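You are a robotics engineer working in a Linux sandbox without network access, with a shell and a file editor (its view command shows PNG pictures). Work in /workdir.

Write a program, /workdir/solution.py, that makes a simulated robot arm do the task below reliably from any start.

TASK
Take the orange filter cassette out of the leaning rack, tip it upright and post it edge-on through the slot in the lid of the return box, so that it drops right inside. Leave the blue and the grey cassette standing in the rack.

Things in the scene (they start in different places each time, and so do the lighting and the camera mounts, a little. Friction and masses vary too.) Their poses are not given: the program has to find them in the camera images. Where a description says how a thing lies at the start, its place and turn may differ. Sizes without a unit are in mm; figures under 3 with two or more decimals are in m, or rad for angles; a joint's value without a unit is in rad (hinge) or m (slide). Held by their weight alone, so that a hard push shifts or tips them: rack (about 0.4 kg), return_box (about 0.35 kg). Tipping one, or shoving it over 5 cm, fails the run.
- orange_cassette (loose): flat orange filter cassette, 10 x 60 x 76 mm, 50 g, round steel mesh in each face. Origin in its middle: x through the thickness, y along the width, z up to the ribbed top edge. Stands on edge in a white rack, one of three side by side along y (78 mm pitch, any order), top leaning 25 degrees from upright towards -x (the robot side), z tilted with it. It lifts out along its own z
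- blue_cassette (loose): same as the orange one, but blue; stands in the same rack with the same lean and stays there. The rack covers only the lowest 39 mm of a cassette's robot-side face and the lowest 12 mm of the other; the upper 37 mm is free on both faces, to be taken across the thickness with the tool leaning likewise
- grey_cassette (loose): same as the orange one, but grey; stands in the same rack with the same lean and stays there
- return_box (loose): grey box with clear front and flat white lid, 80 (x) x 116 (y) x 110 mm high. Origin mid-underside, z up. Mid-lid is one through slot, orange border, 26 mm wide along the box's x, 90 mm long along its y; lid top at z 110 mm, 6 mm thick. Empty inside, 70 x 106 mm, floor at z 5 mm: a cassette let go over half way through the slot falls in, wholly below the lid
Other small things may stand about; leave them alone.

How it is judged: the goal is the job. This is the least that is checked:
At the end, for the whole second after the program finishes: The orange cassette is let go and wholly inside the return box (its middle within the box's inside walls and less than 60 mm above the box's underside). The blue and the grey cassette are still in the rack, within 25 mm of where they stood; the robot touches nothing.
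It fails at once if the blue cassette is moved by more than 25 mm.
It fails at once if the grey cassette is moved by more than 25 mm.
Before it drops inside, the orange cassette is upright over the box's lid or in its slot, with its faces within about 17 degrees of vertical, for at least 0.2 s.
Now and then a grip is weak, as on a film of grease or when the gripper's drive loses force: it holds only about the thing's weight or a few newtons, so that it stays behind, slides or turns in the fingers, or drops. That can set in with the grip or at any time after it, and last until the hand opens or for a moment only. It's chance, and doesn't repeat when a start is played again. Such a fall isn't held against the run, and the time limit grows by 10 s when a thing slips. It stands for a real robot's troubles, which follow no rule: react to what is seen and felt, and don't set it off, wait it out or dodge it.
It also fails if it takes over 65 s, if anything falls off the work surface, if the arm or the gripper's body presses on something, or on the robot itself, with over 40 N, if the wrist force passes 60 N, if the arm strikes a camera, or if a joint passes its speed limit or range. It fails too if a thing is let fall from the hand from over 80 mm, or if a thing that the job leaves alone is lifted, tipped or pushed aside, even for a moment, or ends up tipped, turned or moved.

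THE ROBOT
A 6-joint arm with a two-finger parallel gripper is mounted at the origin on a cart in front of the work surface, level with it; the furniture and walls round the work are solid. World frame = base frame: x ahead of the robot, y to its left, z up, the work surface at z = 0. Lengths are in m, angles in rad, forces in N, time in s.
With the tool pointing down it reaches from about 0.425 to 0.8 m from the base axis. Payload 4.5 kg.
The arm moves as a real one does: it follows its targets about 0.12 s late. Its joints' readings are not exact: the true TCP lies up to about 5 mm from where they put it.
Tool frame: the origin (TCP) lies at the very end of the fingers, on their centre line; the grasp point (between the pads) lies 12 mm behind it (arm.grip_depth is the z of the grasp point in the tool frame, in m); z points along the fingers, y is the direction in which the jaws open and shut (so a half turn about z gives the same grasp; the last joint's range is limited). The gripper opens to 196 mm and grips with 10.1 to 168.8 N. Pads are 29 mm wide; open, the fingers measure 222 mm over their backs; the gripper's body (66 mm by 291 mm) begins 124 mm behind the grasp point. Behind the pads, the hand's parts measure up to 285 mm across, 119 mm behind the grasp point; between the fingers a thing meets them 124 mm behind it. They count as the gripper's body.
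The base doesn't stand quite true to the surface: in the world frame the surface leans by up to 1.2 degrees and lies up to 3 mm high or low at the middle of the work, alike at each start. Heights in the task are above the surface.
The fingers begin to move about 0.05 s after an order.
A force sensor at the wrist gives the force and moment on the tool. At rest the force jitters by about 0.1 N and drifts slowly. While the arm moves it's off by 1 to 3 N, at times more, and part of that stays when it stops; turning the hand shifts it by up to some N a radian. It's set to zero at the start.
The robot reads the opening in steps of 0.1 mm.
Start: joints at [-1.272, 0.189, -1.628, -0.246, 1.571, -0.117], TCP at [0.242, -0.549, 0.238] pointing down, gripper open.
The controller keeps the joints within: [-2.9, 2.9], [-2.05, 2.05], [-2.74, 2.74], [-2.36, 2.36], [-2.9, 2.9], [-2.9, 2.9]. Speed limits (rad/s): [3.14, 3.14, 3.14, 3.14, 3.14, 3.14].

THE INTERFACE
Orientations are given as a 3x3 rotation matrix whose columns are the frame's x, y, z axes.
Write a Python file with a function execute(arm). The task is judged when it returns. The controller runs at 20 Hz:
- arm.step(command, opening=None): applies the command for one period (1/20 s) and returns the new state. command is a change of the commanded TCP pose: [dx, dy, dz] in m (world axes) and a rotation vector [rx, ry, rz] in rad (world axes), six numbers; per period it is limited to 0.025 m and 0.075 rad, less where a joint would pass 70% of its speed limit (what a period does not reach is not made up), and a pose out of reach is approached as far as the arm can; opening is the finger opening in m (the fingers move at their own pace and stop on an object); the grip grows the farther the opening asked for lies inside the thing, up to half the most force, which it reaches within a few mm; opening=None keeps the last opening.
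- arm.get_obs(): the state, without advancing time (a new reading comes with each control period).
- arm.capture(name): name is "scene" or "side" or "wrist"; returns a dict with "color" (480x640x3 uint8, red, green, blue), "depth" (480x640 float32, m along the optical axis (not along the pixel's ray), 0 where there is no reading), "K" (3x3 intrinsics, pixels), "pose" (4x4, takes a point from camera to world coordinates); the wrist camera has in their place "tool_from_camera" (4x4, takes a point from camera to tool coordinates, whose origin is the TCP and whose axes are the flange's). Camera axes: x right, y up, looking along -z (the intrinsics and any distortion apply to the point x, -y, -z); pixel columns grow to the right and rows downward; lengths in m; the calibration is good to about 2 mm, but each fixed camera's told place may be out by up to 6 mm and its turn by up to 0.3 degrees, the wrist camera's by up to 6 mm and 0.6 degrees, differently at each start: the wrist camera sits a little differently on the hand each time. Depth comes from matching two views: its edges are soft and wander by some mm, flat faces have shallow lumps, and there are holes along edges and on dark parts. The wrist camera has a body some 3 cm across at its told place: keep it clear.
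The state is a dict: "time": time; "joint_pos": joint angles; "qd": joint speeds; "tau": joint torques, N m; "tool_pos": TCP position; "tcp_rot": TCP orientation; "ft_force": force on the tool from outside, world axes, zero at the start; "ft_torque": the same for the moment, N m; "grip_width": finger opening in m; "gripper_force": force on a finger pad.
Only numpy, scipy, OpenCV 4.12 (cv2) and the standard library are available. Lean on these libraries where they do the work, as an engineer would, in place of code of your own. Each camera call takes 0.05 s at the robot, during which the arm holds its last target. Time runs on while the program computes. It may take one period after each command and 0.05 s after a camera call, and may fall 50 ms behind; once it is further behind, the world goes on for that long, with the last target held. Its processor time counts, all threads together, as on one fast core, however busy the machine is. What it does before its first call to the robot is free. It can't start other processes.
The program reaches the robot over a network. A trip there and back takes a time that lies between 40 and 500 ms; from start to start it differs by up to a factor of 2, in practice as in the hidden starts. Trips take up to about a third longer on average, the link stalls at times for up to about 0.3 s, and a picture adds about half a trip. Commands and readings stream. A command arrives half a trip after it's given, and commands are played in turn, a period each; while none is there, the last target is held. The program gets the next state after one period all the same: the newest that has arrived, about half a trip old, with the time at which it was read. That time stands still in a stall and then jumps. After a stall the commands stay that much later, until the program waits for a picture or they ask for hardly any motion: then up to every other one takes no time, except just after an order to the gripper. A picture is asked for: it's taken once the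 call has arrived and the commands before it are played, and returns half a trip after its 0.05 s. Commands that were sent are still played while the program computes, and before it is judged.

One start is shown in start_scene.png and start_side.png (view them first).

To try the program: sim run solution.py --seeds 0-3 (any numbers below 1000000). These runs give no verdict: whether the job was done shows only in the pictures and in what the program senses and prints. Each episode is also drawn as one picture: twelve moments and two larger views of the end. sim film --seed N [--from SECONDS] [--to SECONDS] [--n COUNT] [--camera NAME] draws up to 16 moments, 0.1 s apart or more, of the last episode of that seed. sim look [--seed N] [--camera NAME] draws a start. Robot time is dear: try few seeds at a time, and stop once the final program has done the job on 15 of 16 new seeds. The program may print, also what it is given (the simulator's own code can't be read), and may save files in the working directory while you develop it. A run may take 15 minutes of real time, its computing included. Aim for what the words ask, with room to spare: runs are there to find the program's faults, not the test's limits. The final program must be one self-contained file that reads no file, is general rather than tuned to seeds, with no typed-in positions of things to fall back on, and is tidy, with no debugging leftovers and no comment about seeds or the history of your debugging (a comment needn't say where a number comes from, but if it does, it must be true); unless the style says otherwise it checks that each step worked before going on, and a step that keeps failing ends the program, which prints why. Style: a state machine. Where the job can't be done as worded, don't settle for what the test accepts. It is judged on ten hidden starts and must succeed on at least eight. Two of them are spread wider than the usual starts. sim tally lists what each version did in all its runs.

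View /workdir/start_scene.png

View /workdir/start_side.png

```bash
cd /workdir; ls -la; sim --help; sim run --help; sim look --help; nproc; python3 -c "import cv2,scipy,numpy;print(cv2.__version__,scipy.__version__,numpy.__version__)"
```

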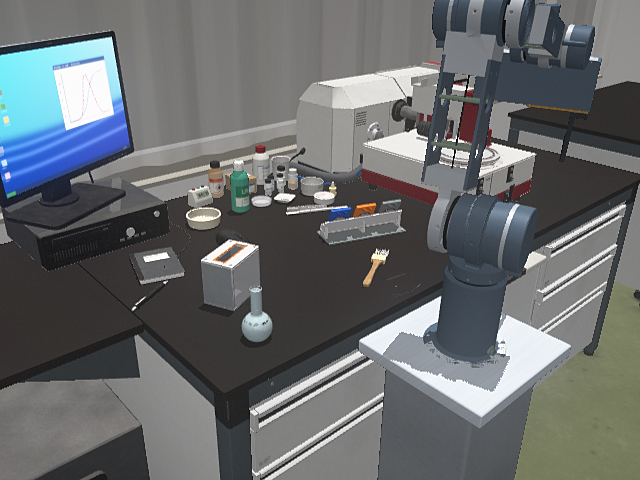

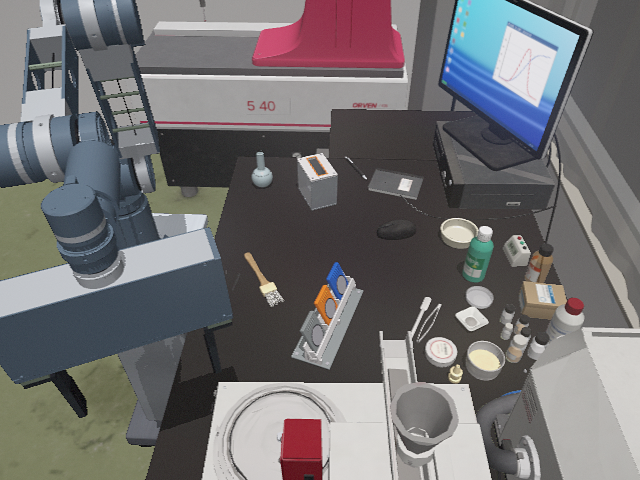

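```text
total 936
drwxr-xr-x  3 agent agent   4096 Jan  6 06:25 .
drwxr-xr-x 23 root  root    4096 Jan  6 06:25 ..
drwxr-xr-x  2 agent agent   4096 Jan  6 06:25 pics
-rw-r--r--  1 agent agent 460112 Jan  1  1970 start_scene.png
-rw-r--r--  1 agent agent 479576 Jan  1  1970 start_side.png
usage: sim [-h] {run,look,film,tally} ...

positional arguments:
  {run,look,film,tally}

options:
  -h, --help            show this help message and exit
usage: sim run [-h] [--seeds SEEDS] [--film] program

positional arguments:
  program

options:
  -h, --help     show this help message and exit
  --seeds SEEDS
  --film
usage: sim look [-h] [--seed SEED] [--camera CAMERA]

options:
  -h, --help       show this help message and exit
  --seed SEED
  --camera CAMERA
4
4.12.0 1.16.1 2.3.5
```

```bash
cd /workdir; for s in 1 2 3 4 5 6; do sim look --seed $s; done; sim look --seed 1 --camera wrist; ls pics
```

```text
picture: /workdir/pics/look_1.png
picture: /workdir/pics/look_2.png
picture: /workdir/pics/look_3.png
picture: /workdir/pics/look_4.png
picture: /workdir/pics/look_5.png
picture: /workdir/pics/look_6.png
picture: /workdir/pics/look_7.png
look_1.png
look_2.png
look_3.png
look_4.png
look_5.png
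look_6.png
look_7.png
```

```bash
cd /workdir; python3 -c "
import cv2,numpy as np
I=[cv2.imread(f'pics/look_{i}.png') for i in range(1,8)]
print([i.shape for i in I])
cv2.imwrite('m.png',np.vstack([np.hstack(I[0:3]),np.hstack(I[3:6])]))"
```

View /workdir/m.png

View /workdir/pics/look_7.png

```text
[(480, 640, 3), (480, 640, 3), (480, 640, 3), (480, 640, 3), (480, 640, 3), (480, 640, 3), (480, 640, 3)]
```

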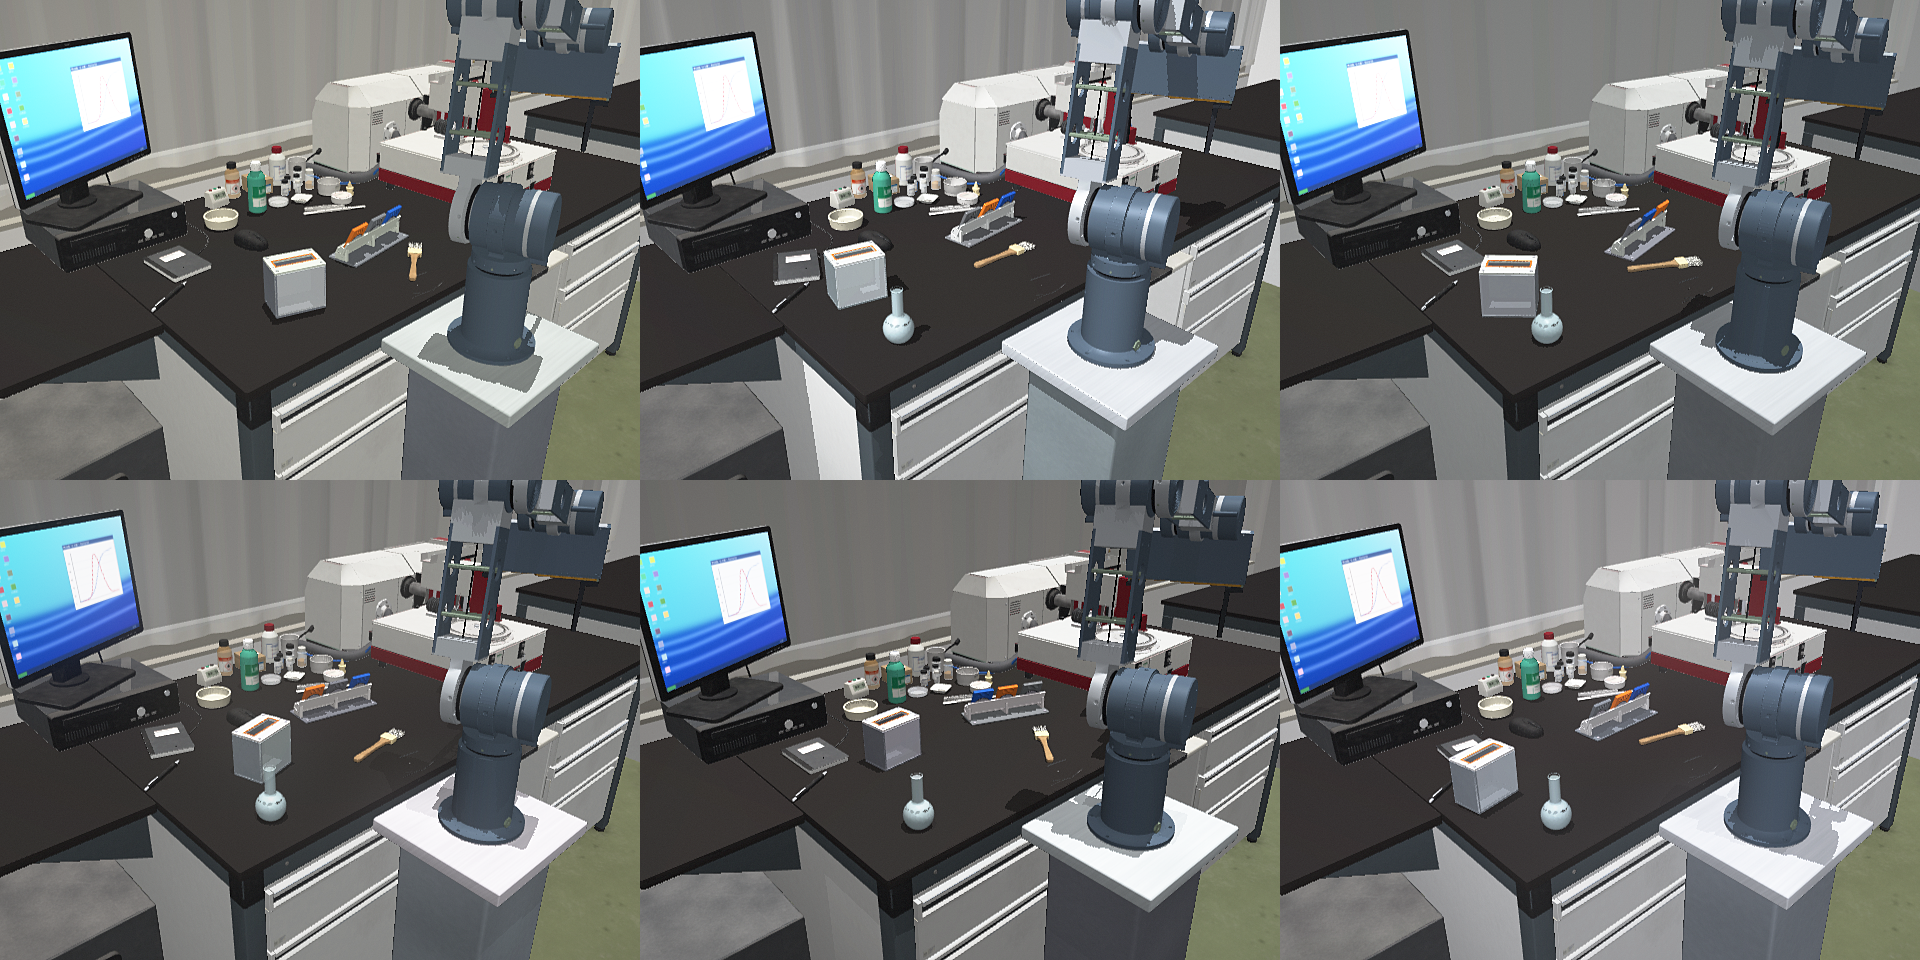

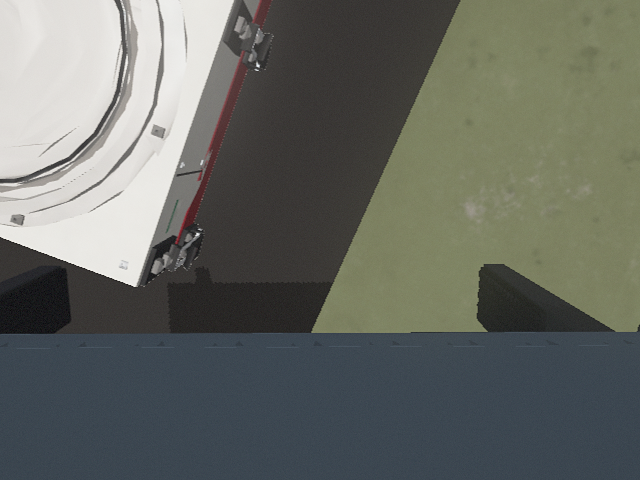

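```bash
cd /workdir; mkdir -p data; cat > probe0.py <<'E'
import numpy as np, pickle, time
def execute(arm):
    np.set_printoptions(precision=4,suppress=True)
    o=arm.get_obs(); print(o); print(arm.grip_depth, [a for a in dir(arm) if not a.startswith('_')])
    d={'obs':o}
    for n in ('scene','side','wrist'):
        c=arm.capture(n); d[n]=c
        print(n,{k:v for k,v in c.items() if k not in('color','depth')}, arm.get_obs()['time'])
    pickle.dump(d,open('/workdir/data/p0_%d.pkl'%int(time.time()*1000),'wb'))
E
sim run probe0.py --seeds 1; ls data
```

```text
seed 1: ran (2.58 s)
  peaks (forces smoothed over 0.04 s; joint_speed as a share of its limit): {'wrist_N': 0.03, 'joint_speed': 0.0}
  printed:
    {'time': 0.0, 'joint_pos': array([-1.272 ,  0.1889, -1.6288, -0.2456,  1.5708, -0.117 ]), 'qd': array([-0.    , -0.0005, -0.0009, -0.0006,  0.0005,  0.0006]), 'tau': array([ -0.3345, -42.4144,  29.3298,  -8.2428,   0.0025,   0.0186]), 'tool_pos': array([ 0.2422, -0.5485,  0.2379]), 'tcp_rot': array([[ 0.4039, -0.9148, -0.0004],
           [-0.9148, -0.4039,  0.0012],
           [-0.0012, -0.0002, -1.    ]]), 'ft_force': array([0., 0., 0.]), 'ft_torque': array([0.0056, 0.0037, 0.0021]), 'gripper_force': 0.0, 'grip_width': 0.196507}
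    -0.0115 ['Unreachable', 'capture', 'get_obs', 'grip_depth', 'step']
    scene {'K': array([[595.7599,   0.    , 322.4825],
           [  0.    , 595.7599, 235.2661],
           [  0.    ,   0.    ,   1.    ]]), 'pose': array([[-0.6587,  0.3084, -0.6863, -0.5315],
           [-0.7522, -0.2899,  0.5917,  0.9006],
           [-0.0165,  0.906 ,  0.423 ,  0.6943],
           [ 0.    ,  0.    ,  0.    ,  1.    ]])} 0.3
    side {'K': array([[523.1952,   0.    , 319.2243],
           [  0.    , 523.1952, 239.4969],
           [  0.    ,   0.    ,   1.    ]]), 'pose': array([[ 0.9975, -0.0461,  0.0537,  0.5489],
           [ 0.0707,  0.6855, -0.7246, -0.9895],
           [-0.0034,  0.7266,  0.6871,  0.9578],
           [ 0.    ,  0.    ,  0.    ,  1.    ]])} 0.725
    wrist {'K': array([[524.4784,   0.    , 323.048 ],
           [  0.    , 524.4784, 244.3898],
           [  0.    ,   0.    ,   1.    ]]), 'tool_from_camera': array([[ 0.0005,  0.9821,  0.1886,  0.0678],
           [ 1.    , -0.0005, -0.0003,  0.0203],
           [-0.0002,  0.1886, -0.9821, -0.2445],
           [ 0.    ,  0.    ,  0.    ,  1.    ]])} 1.15
1 run
p0_1799216805312.pkl
```

```bash
cd /workdir; cat > viz.py <<'E'
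import numpy as np,cv2,pickle,glob
def cloud(c,T=None):
    d=c['depth'];K=c['K'];v,u=np.mgrid[:480,:640]
    P=np.stack([(u-K[0,2])/K[0,0]*d,-(v-K[1,2])/K[1,1]*d,-d],-1)
    T=c['pose'] if T is None else T
    return P@T[:3,:3].T+T[:3,3]
E
python3 -c "
from viz import *
d=pickle.load(open(glob.glob('data/p0*')[0],'rb'))
top=np.zeros((900,700,3),np.uint8);H=np.zeros((900,700))-1
row=[]
for n in('scene','side'):
    c=d[n];P=cloud(c);ok=c['depth']>0
    z=cv2.applyColorMap(np.clip((P[...,2]+.02)/.2*255,0,255).astype(np.uint8),cv2.COLORMAP_JET);z[~ok]=0;row.append(z)
    p=P[ok];col=c['color'][ok][:,::-1];o=np.argsort(p[:,2]);p=p[o];col=col[o]
    i=((.9-p[:,1])*500).astype(int);j=((p[:,0]+.1)*500).astype(int);m=(i>=0)&(i<900)&(j>=0)&(j<700)&(p[:,2]>-.05)
    top[i[m],j[m]]=col[m];np.maximum.at(H,(i[m],j[m]),p[m,2])
h=cv2.applyColorMap(np.clip(H/.5*255,0,255).astype(np.uint8),cv2.COLORMAP_JET);h[H<-.5]=0
T=np.hstack([top,h])
for k in range(0,900,50): T[k,::4]=255
for k in range(0,1400,50): T[::4,k]=255
cv2.imwrite('m.png',T);cv2.imwrite('m2.png',np.hstack(row))
c=d['wrist'];P=cloud(c,c['tool_from_camera'])
for v,u in[(280,50),(300,60),(280,495),(300,490),(320,550),(340,320),(400,320)]:print(u,v,c['depth'][v,u],P[v,u])
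"
```

View /workdir/m.png

View /workdir/m2.png

```text
50 280 0.23502086 [ 0.00772951 -0.10194764 -0.01666473]
60 300 0.24249655 [-0.00325974 -0.10120955 -0.01116314]
495 280 0.22847193 [ 0.00950034  0.09530963 -0.02304457]
490 300 0.23405738 [-0.00069089  0.09491523 -0.01931422]
550 320 0.17730318 [ 0.00928434  0.09711844 -0.07519042]
320 340 0.101062514 [ 0.03063424  0.01978581 -0.14870395]
320 400 0.07868712 [ 0.03002001  0.0199124  -0.17160627]
```

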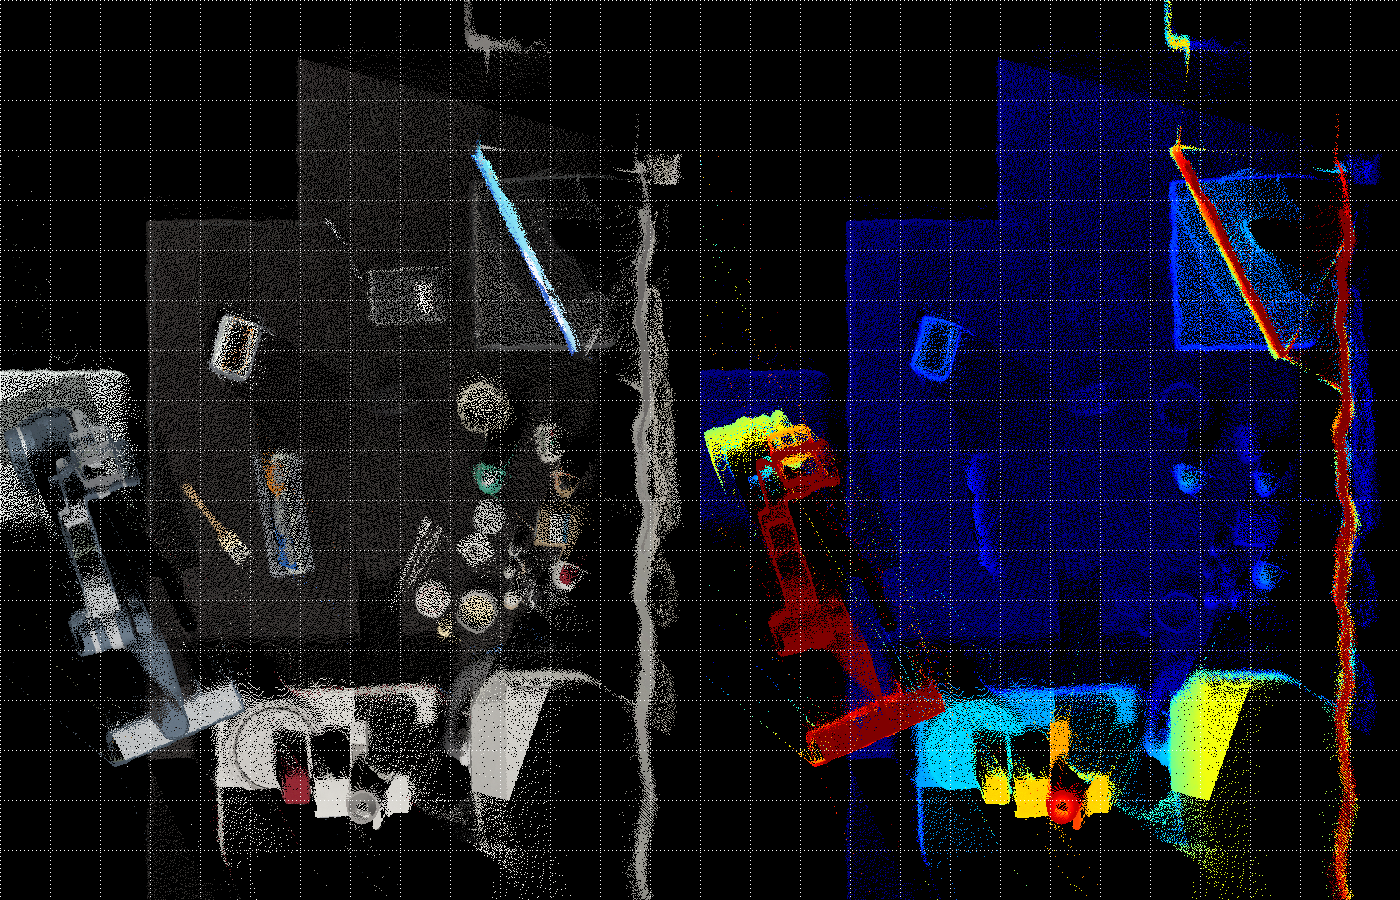

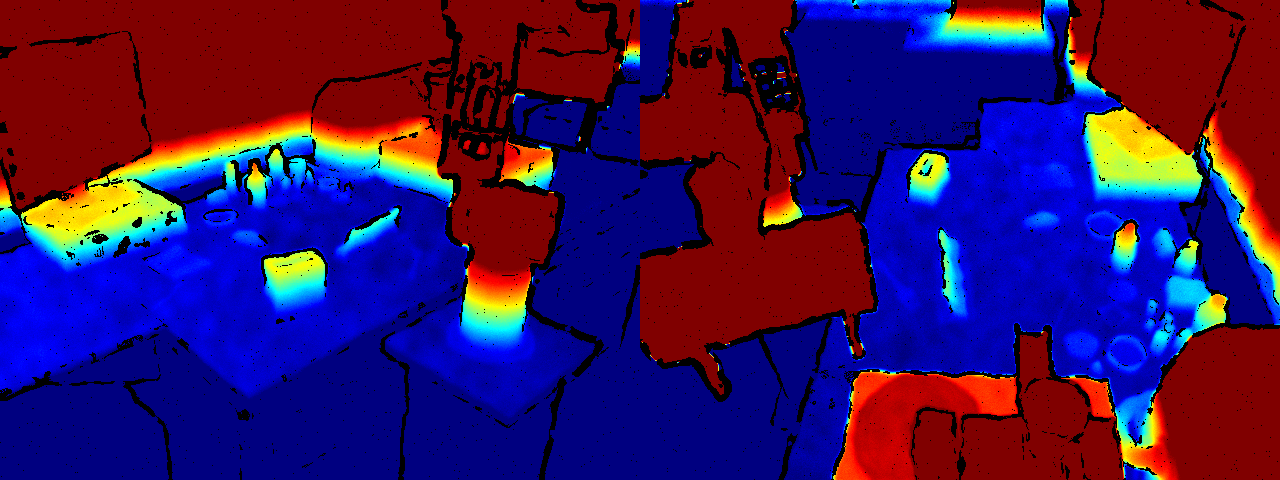

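```bash
cd /workdir; cat > probe1.py <<'E'
import numpy as np, pickle, time
from scipy.spatial.transform import Rotation as Ro
def Rt(yaw,lean=0,s=1):
    # jaw axis along object x (s=+-1)
    R=np.array([[0,s,0],[s,0,0],[0,0,-1.]])
    return Ro.from_euler('z',yaw).as_matrix()@Ro.from_euler('y',-lean).as_matrix()@R
def execute(arm):
    np.set_printoptions(precision=4,suppress=True)
    o=arm.get_obs(); log=[];pics=[]
    st={'p':o['tool_pos'].copy(),'R':o['tcp_rot'].copy()}
    def step(c,op=None):
        o=arm.step(c,op); log.append((st['p'].copy(),st['R'].copy(),o)); return o
    def move(p,R,T,op=None):
        p=np.array(p);n=int(T*20);p0=st['p'].copy();R0=st['R'].copy();w=Ro.from_matrix(R@R0.T).as_rotvec()
        s=np.linspace(0,1,n+1);s=s*s*(3-2*s)
        for a,b in zip(s,s[1:]):
            st['p']=p0+b*(p-p0);st['R']=Ro.from_rotvec(w*b).as_matrix()@R0
            step(np.r_[(p-p0)*(b-a),w*(b-a)],op)
        for i in range(10): step(np.zeros(6))
    def cap(tag):
        c=arm.capture('wrist');o=arm.get_obs();c['obs']=o;c['tag']=tag;pics.append(c)
        print(tag,o['time'],o['joint_pos'],o['tool_pos']-st['p'],o['grip_width'],o['ft_force'])
    move([.5,-.2,.25],Rt(0,0,-1),2.5,.04);cap('a')
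    move([.46,-.12,.16],Rt(0.12,0,-1),1.2);cap('b')
    d=np.array([-np.sin(.436),0,np.cos(.436)])
    move(np.array([.45,-.05,.075])+d*.07,Rt(.12,.436,-1),1.5);cap('c')
    move(np.array([.45,-.05,.075])+d*.025,Rt(.12,.436,-1),1.);cap('d')
    move([.5,0,.2],Rt(0,0,-1),1.5,0.01);cap('e')
    move([.40,.22,.22],Rt(-.3,0,-1),1.5);cap('f')
    move([.375,.205,.17],Rt(-.3,0,-1),1.);cap('g')
    move([.5,.2,.22],Rt(.3,-.4,-1)@Ro.from_euler('y',.4).as_matrix(),1.6,0.0);cap('h')
    pickle.dump((log,pics),open('/workdir/data/p1.pkl','wb'))
E
sim run probe1.py --seeds 1; ls pics
```

```text
seed 1: ran (20.51 s)
  peaks (forces smoothed over 0.04 s; joint_speed as a share of its limit): {'wrist_N': 2.62, 'joint_speed': 0.42}
  printed:
    a 3.3 [-0.5109  0.019  -1.7801 -0.2287  1.5696  1.06  ] [ 0.0001 -0.0005  0.0005] 0.040001999999999996 [-0.5961 -0.1994 -0.0255]
    b 5.425 [-0.4031 -0.0548 -2.1659 -0.5408  1.5696  1.0478] [ 0.0001 -0.0005  0.0006] 0.040001999999999996 [-0.1521 -0.1536  0.1627]
    c 7.85 [-0.4538 -0.1901 -2.7405 -1.3254  1.797   1.0345] [ 0.0177 -0.0065  0.0202] 0.040001999999999996 [-0.763  -0.1365 -0.0027]
    d 9.775 [-0.4253  0.1058 -2.7406 -1.6204  1.7863  1.0602] [ 0.0237 -0.0083  0.0254] 0.040001999999999996 [-0.6463 -0.0504  0.2786]
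    e 12.2 [-0.154   0.0185 -1.8417 -0.2539  1.5779  1.4167] [ 0.0226 -0.008   0.0243] 0.010057 [-0.2984 -0.083  -0.1358]
    f 14.6333 [ 0.2963 -0.1465 -1.9372 -0.1991  1.5998  2.1669] [ 0.0229 -0.008   0.0245] 0.010057 [-0.5558 -0.3115 -0.077 ]
    g 16.5583 [ 0.2805 -0.1864 -2.137  -0.3587  1.5997  2.1511] [ 0.0229 -0.0079  0.0246] 0.010057 [-0.7556 -0.1916 -0.0204]
    h 19.0833 [ 0.4147  0.5137 -0.9806  0.5517  1.234   1.6948] [ 0.0229 -0.008   0.0246] 0.000452 [0.2164 0.3722 0.0667]
seed 1 drawn, picture: /workdir/pics/film_2_1.png
1 run
film_2_1.png
look_1.png
look_2.png
look_3.png
look_4.png
look_5.png
look_6.png
look_7.png
```

```bash
cd /workdir; python3 -c "
from viz import *
log,pics=pickle.load(open('data/p1.pkl','rb'))
I=[c['color'][...,::-1] for c in pics[:7]]+[pics[7]['color'][...,::-1]]
cv2.imwrite('m.png',np.vstack([np.hstack(I[0:3]),np.hstack(I[3:6]),np.hstack(I[6:8]+[I[0]*0])]))
"
cat > kin.py <<'E'
import pickle,numpy as np
from scipy.optimize import least_squares
from scipy.spatial.transform import Rotation as Ro
np.set_printoptions(precision=5,suppress=True)
log,pics=pickle.load(open('data/p1.pkl','rb'))
Q=np.array([l[2]['joint_pos'] for l in log]);P=np.array([l[2]['tool_pos'] for l in log]);R=np.array([l[2]['tcp_rot'] for l in log])
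r=lambda a,q:Ro.from_euler(a,q).as_matrix()
import itertools
for s5,s6 in itertools.product((1,-1),(1,-1)):
  R1=r('z',Q[:,0]);R2=R1@r('y',Q[:,1]);R3=R2@r('y',-Q[:,2]);R4=R3@r('y',Q[:,3])
  for a5 in 'xz':
    R5=R4@r(a5,s5*(Q[:,4]-np.pi/2))
    for a6 in 'xz':
      R6=R5@r(a6,s6*Q[:,5])
      C=R6.transpose(0,2,1)@R
      e=C.std(0).max()
      if e<.02:
        print(s5,s6,a5,a6,e,C.mean(0))
        A=np.concatenate([R1,R2[:,:,[0,2]],R3[:,:,[0,2]],R4[:,:,[0,2]],R5,R6[:,:,[1,2]] if a6=='x' else R6[:,:,[0,1]]],2)
        x,*_=np.linalg.lstsq(A.reshape(-1,A.shape[2]),P.ravel(),rcond=1e-6);print(x,np.abs(A@x-P).max())
E
python3 kin.py
```

View /workdir/m.png

View /workdir/pics/film_2_1.png

```text
1 1 z x 2.296439637180401e-16 [[-0. -0.  1.]
 [ 0. -1. -0.]
 [ 1.  0.  0.]]
[-0.       0.07006  0.26441  0.       0.37394  0.       0.31058  0.
  0.11224  0.31758 -0.       0.11224 -0.       0.     ] 7.355227538141662e-16
```

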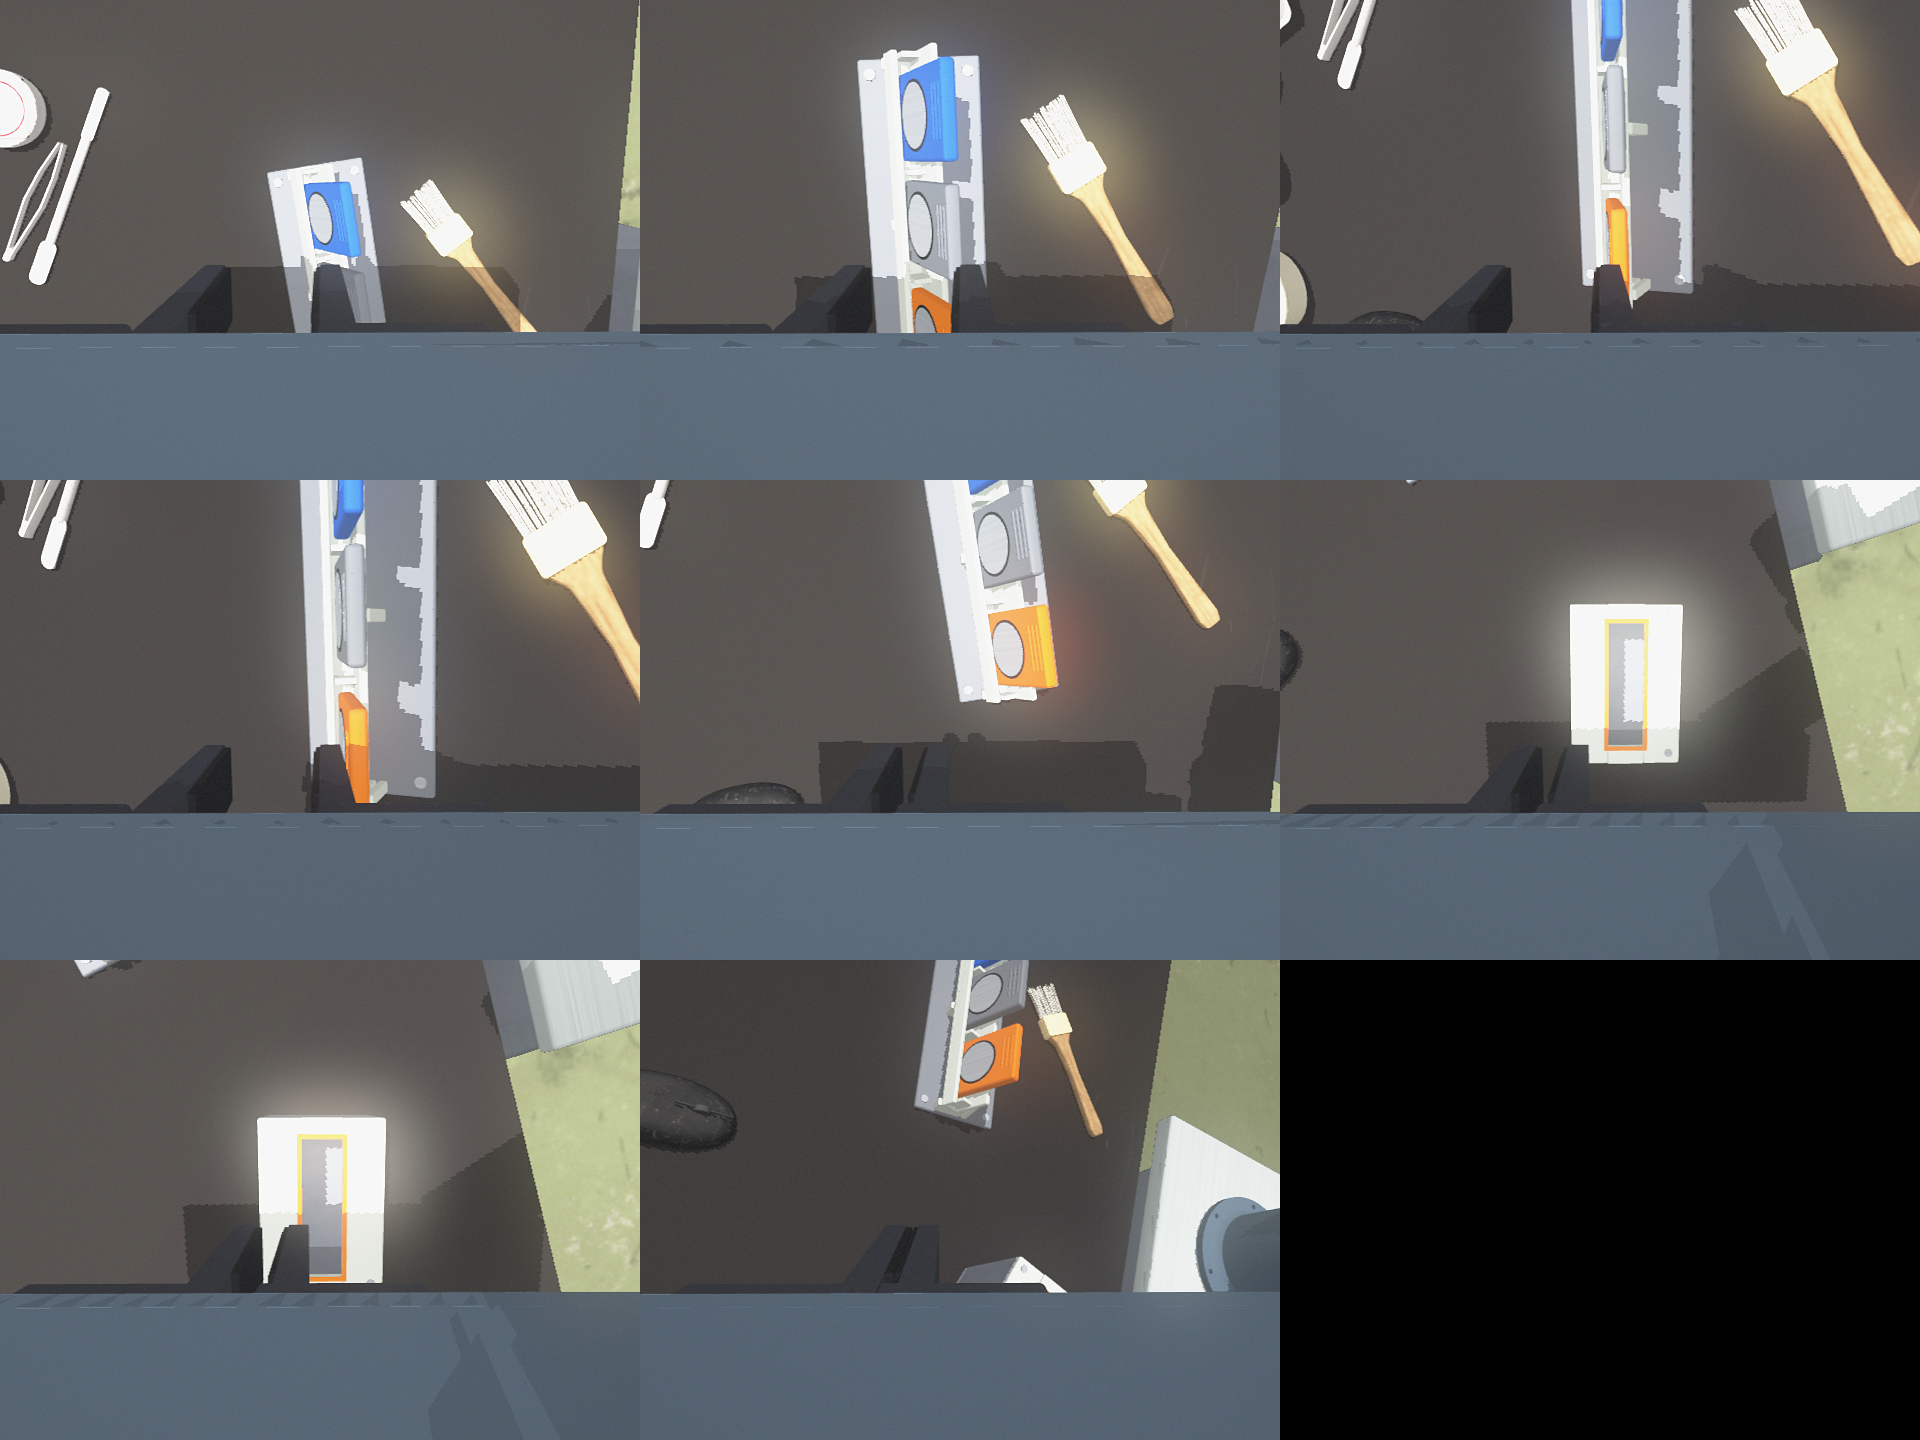

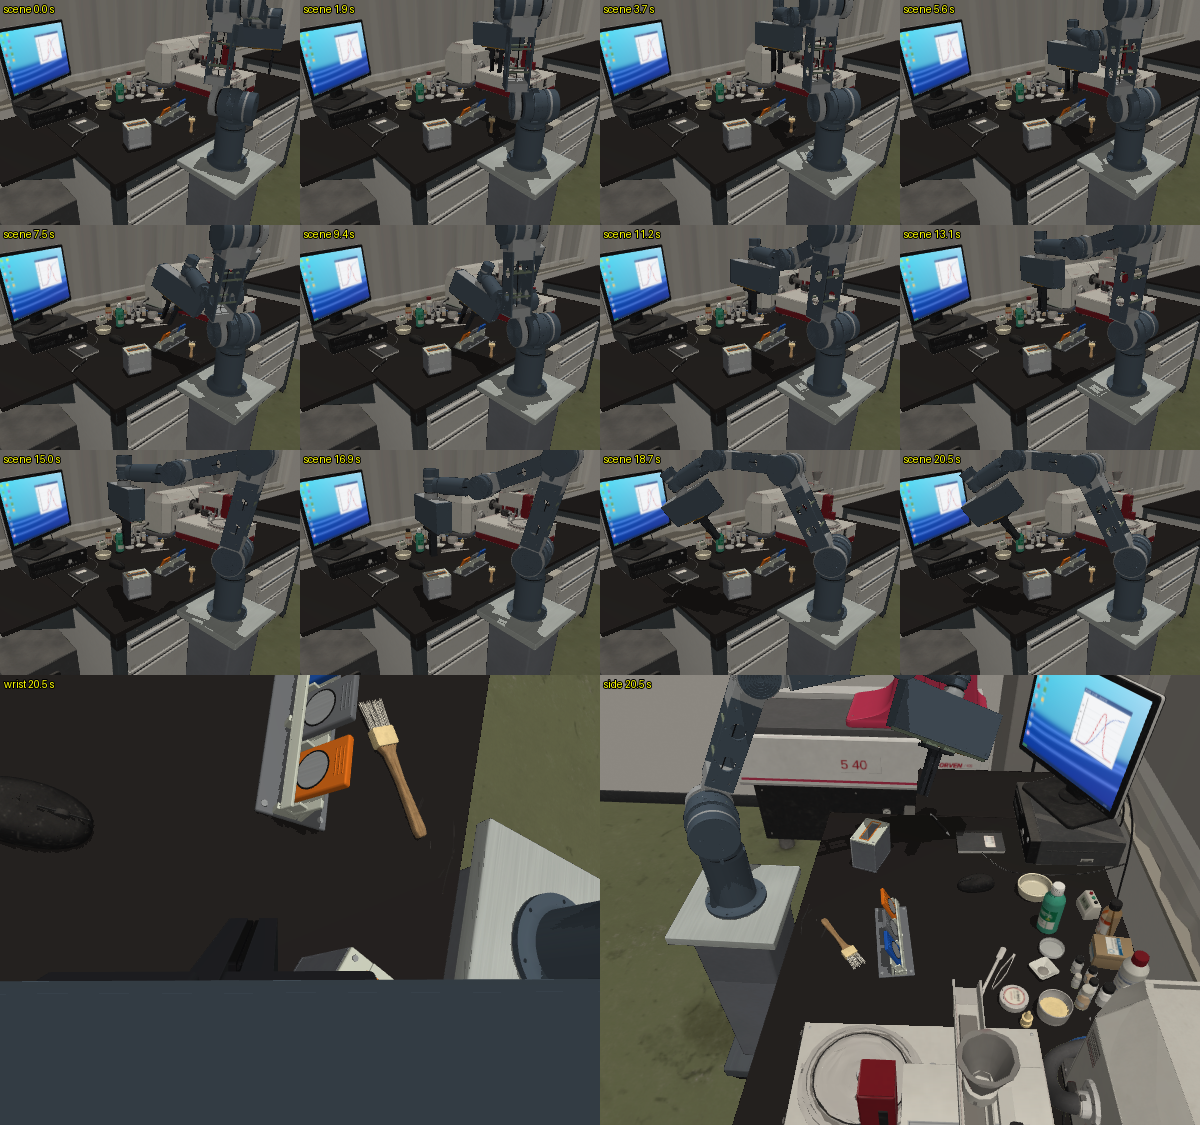

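```bash
cd /workdir; python3 -c "
from viz import *
log,pics=pickle.load(open('data/p1.pkl','rb'))
d=pickle.load(open(glob.glob('data/p0*')[0],'rb'))
def z(c,u,v,w=160,h=120,g=2.5):
    a=np.clip(c['color'][v:v+h,u:u+w,::-1]*float(g),0,255).astype(np.uint8)
    dd=c['depth'][v:v+h,u:u+w];b=cv2.applyColorMap(np.clip((dd-.18)/.2*255,0,255).astype(np.uint8),cv2.COLORMAP_JET);b[dd==0]=0
    return cv2.resize(np.vstack([a,b]),None,fx=3,fy=3,interpolation=cv2.INTER_NEAREST)
cv2.imwrite('m.png',np.vstack([np.hstack([z(d['wrist'],0,230),z(d['wrist'],440,230),z(pics[0],190,230),z(pics[4],200,230)]),np.hstack([z(pics[3],270,200,g=1),z(pics[4],300,100,g=1),z(pics[6],240,150,g=1),z(pics[7],270,40,g=1)])]))
for c in pics:
    o=c['obs'];T=np.eye(4);T[:3,:3]=o['tcp_rot'];T[:3,3]=o['tool_pos'];P=cloud(c,T@c['tool_from_camera'])
    m=(c['depth']>0)&(abs(P[...,2])<.012)&(c['color'].max(2)<110)&(P[...,0]>.22);p=P[m]
    A=np.c_[p[:,0]-.5,p[:,1],np.ones(len(p))];x=np.linalg.lstsq(A,p[:,2],rcond=None)[0];print(c['tag'],x,(A@x-p[:,2]).std())
    hsv=cv2.cvtColor(c['color'],cv2.COLOR_RGB2HSV)
    m=(c['depth']>0)&(abs(P[...,2]-.11)<.012)&(c['color'].min(2)>200)
    if m.sum()>500:print(' lid',np.percentile(P[m][:,2],[10,50,90]))
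print(pics[6]['color'][200,292:305],pics[6]['color'][290,338:350],pics[3]['color'][230,340:372:2])
"

```

View /workdir/m.png

```text
a [ 0.00674979  0.01220748 -0.00043723] 0.001106267914754543
b [ 0.00628606  0.01245321 -0.00042032] 0.0010151884216397886
c [0.0068613  0.00722286 0.00097597] 0.0009981123704052351
d [0.00691013 0.00731776 0.00055904] 0.0009426102810220367
e [ 0.0086797   0.01239226 -0.00045575] 0.001085915283764496
f [ 0.01006862  0.01271262 -0.0004651 ] 0.0010811845355872933
 lid [0.108716   0.11049661 0.11182995]
g [ 0.00977132  0.01204561 -0.00033086] 0.0009443040421180635
 lid [0.10903337 0.11049247 0.11172821]
h [ 0.00197089  0.01637419 -0.00472751] 0.0015305734617430701
 lid [0.10359201 0.10747527 0.11023969]
[[247 247 247]
 [247 247 247]
 [247 247 247]
 [247 247 249]
 [247 248 254]
 [247 244 170]
 [247 237 140]
 [247 238 142]
 [248 239 141]
 [252 227 170]
 [192 193 198]
 [194 193 193]
 [197 196 196]] [[127 129 134]
 [127 128 135]
 [123 128 137]
 [170 144 128]
 [232 158 102]
 [242 148  69]
 [240 148  72]
 [241 147  69]
 [238 190 145]
 [232 230 219]
 [232 235 229]
 [232 234 227]] [[108  96  90]
 [214 130  88]
 [242 158  89]
 [241 156  90]
 [242 156  89]
 [248 185  88]
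 [248 201  94]
 [248 203  96]
 [248 198  90]
 [248 200  94]
 [248 196  94]
 [248 191  89]
 [248 178  90]
 [231 156 109]
 [192 195 189]
 [149 144 146]]
```

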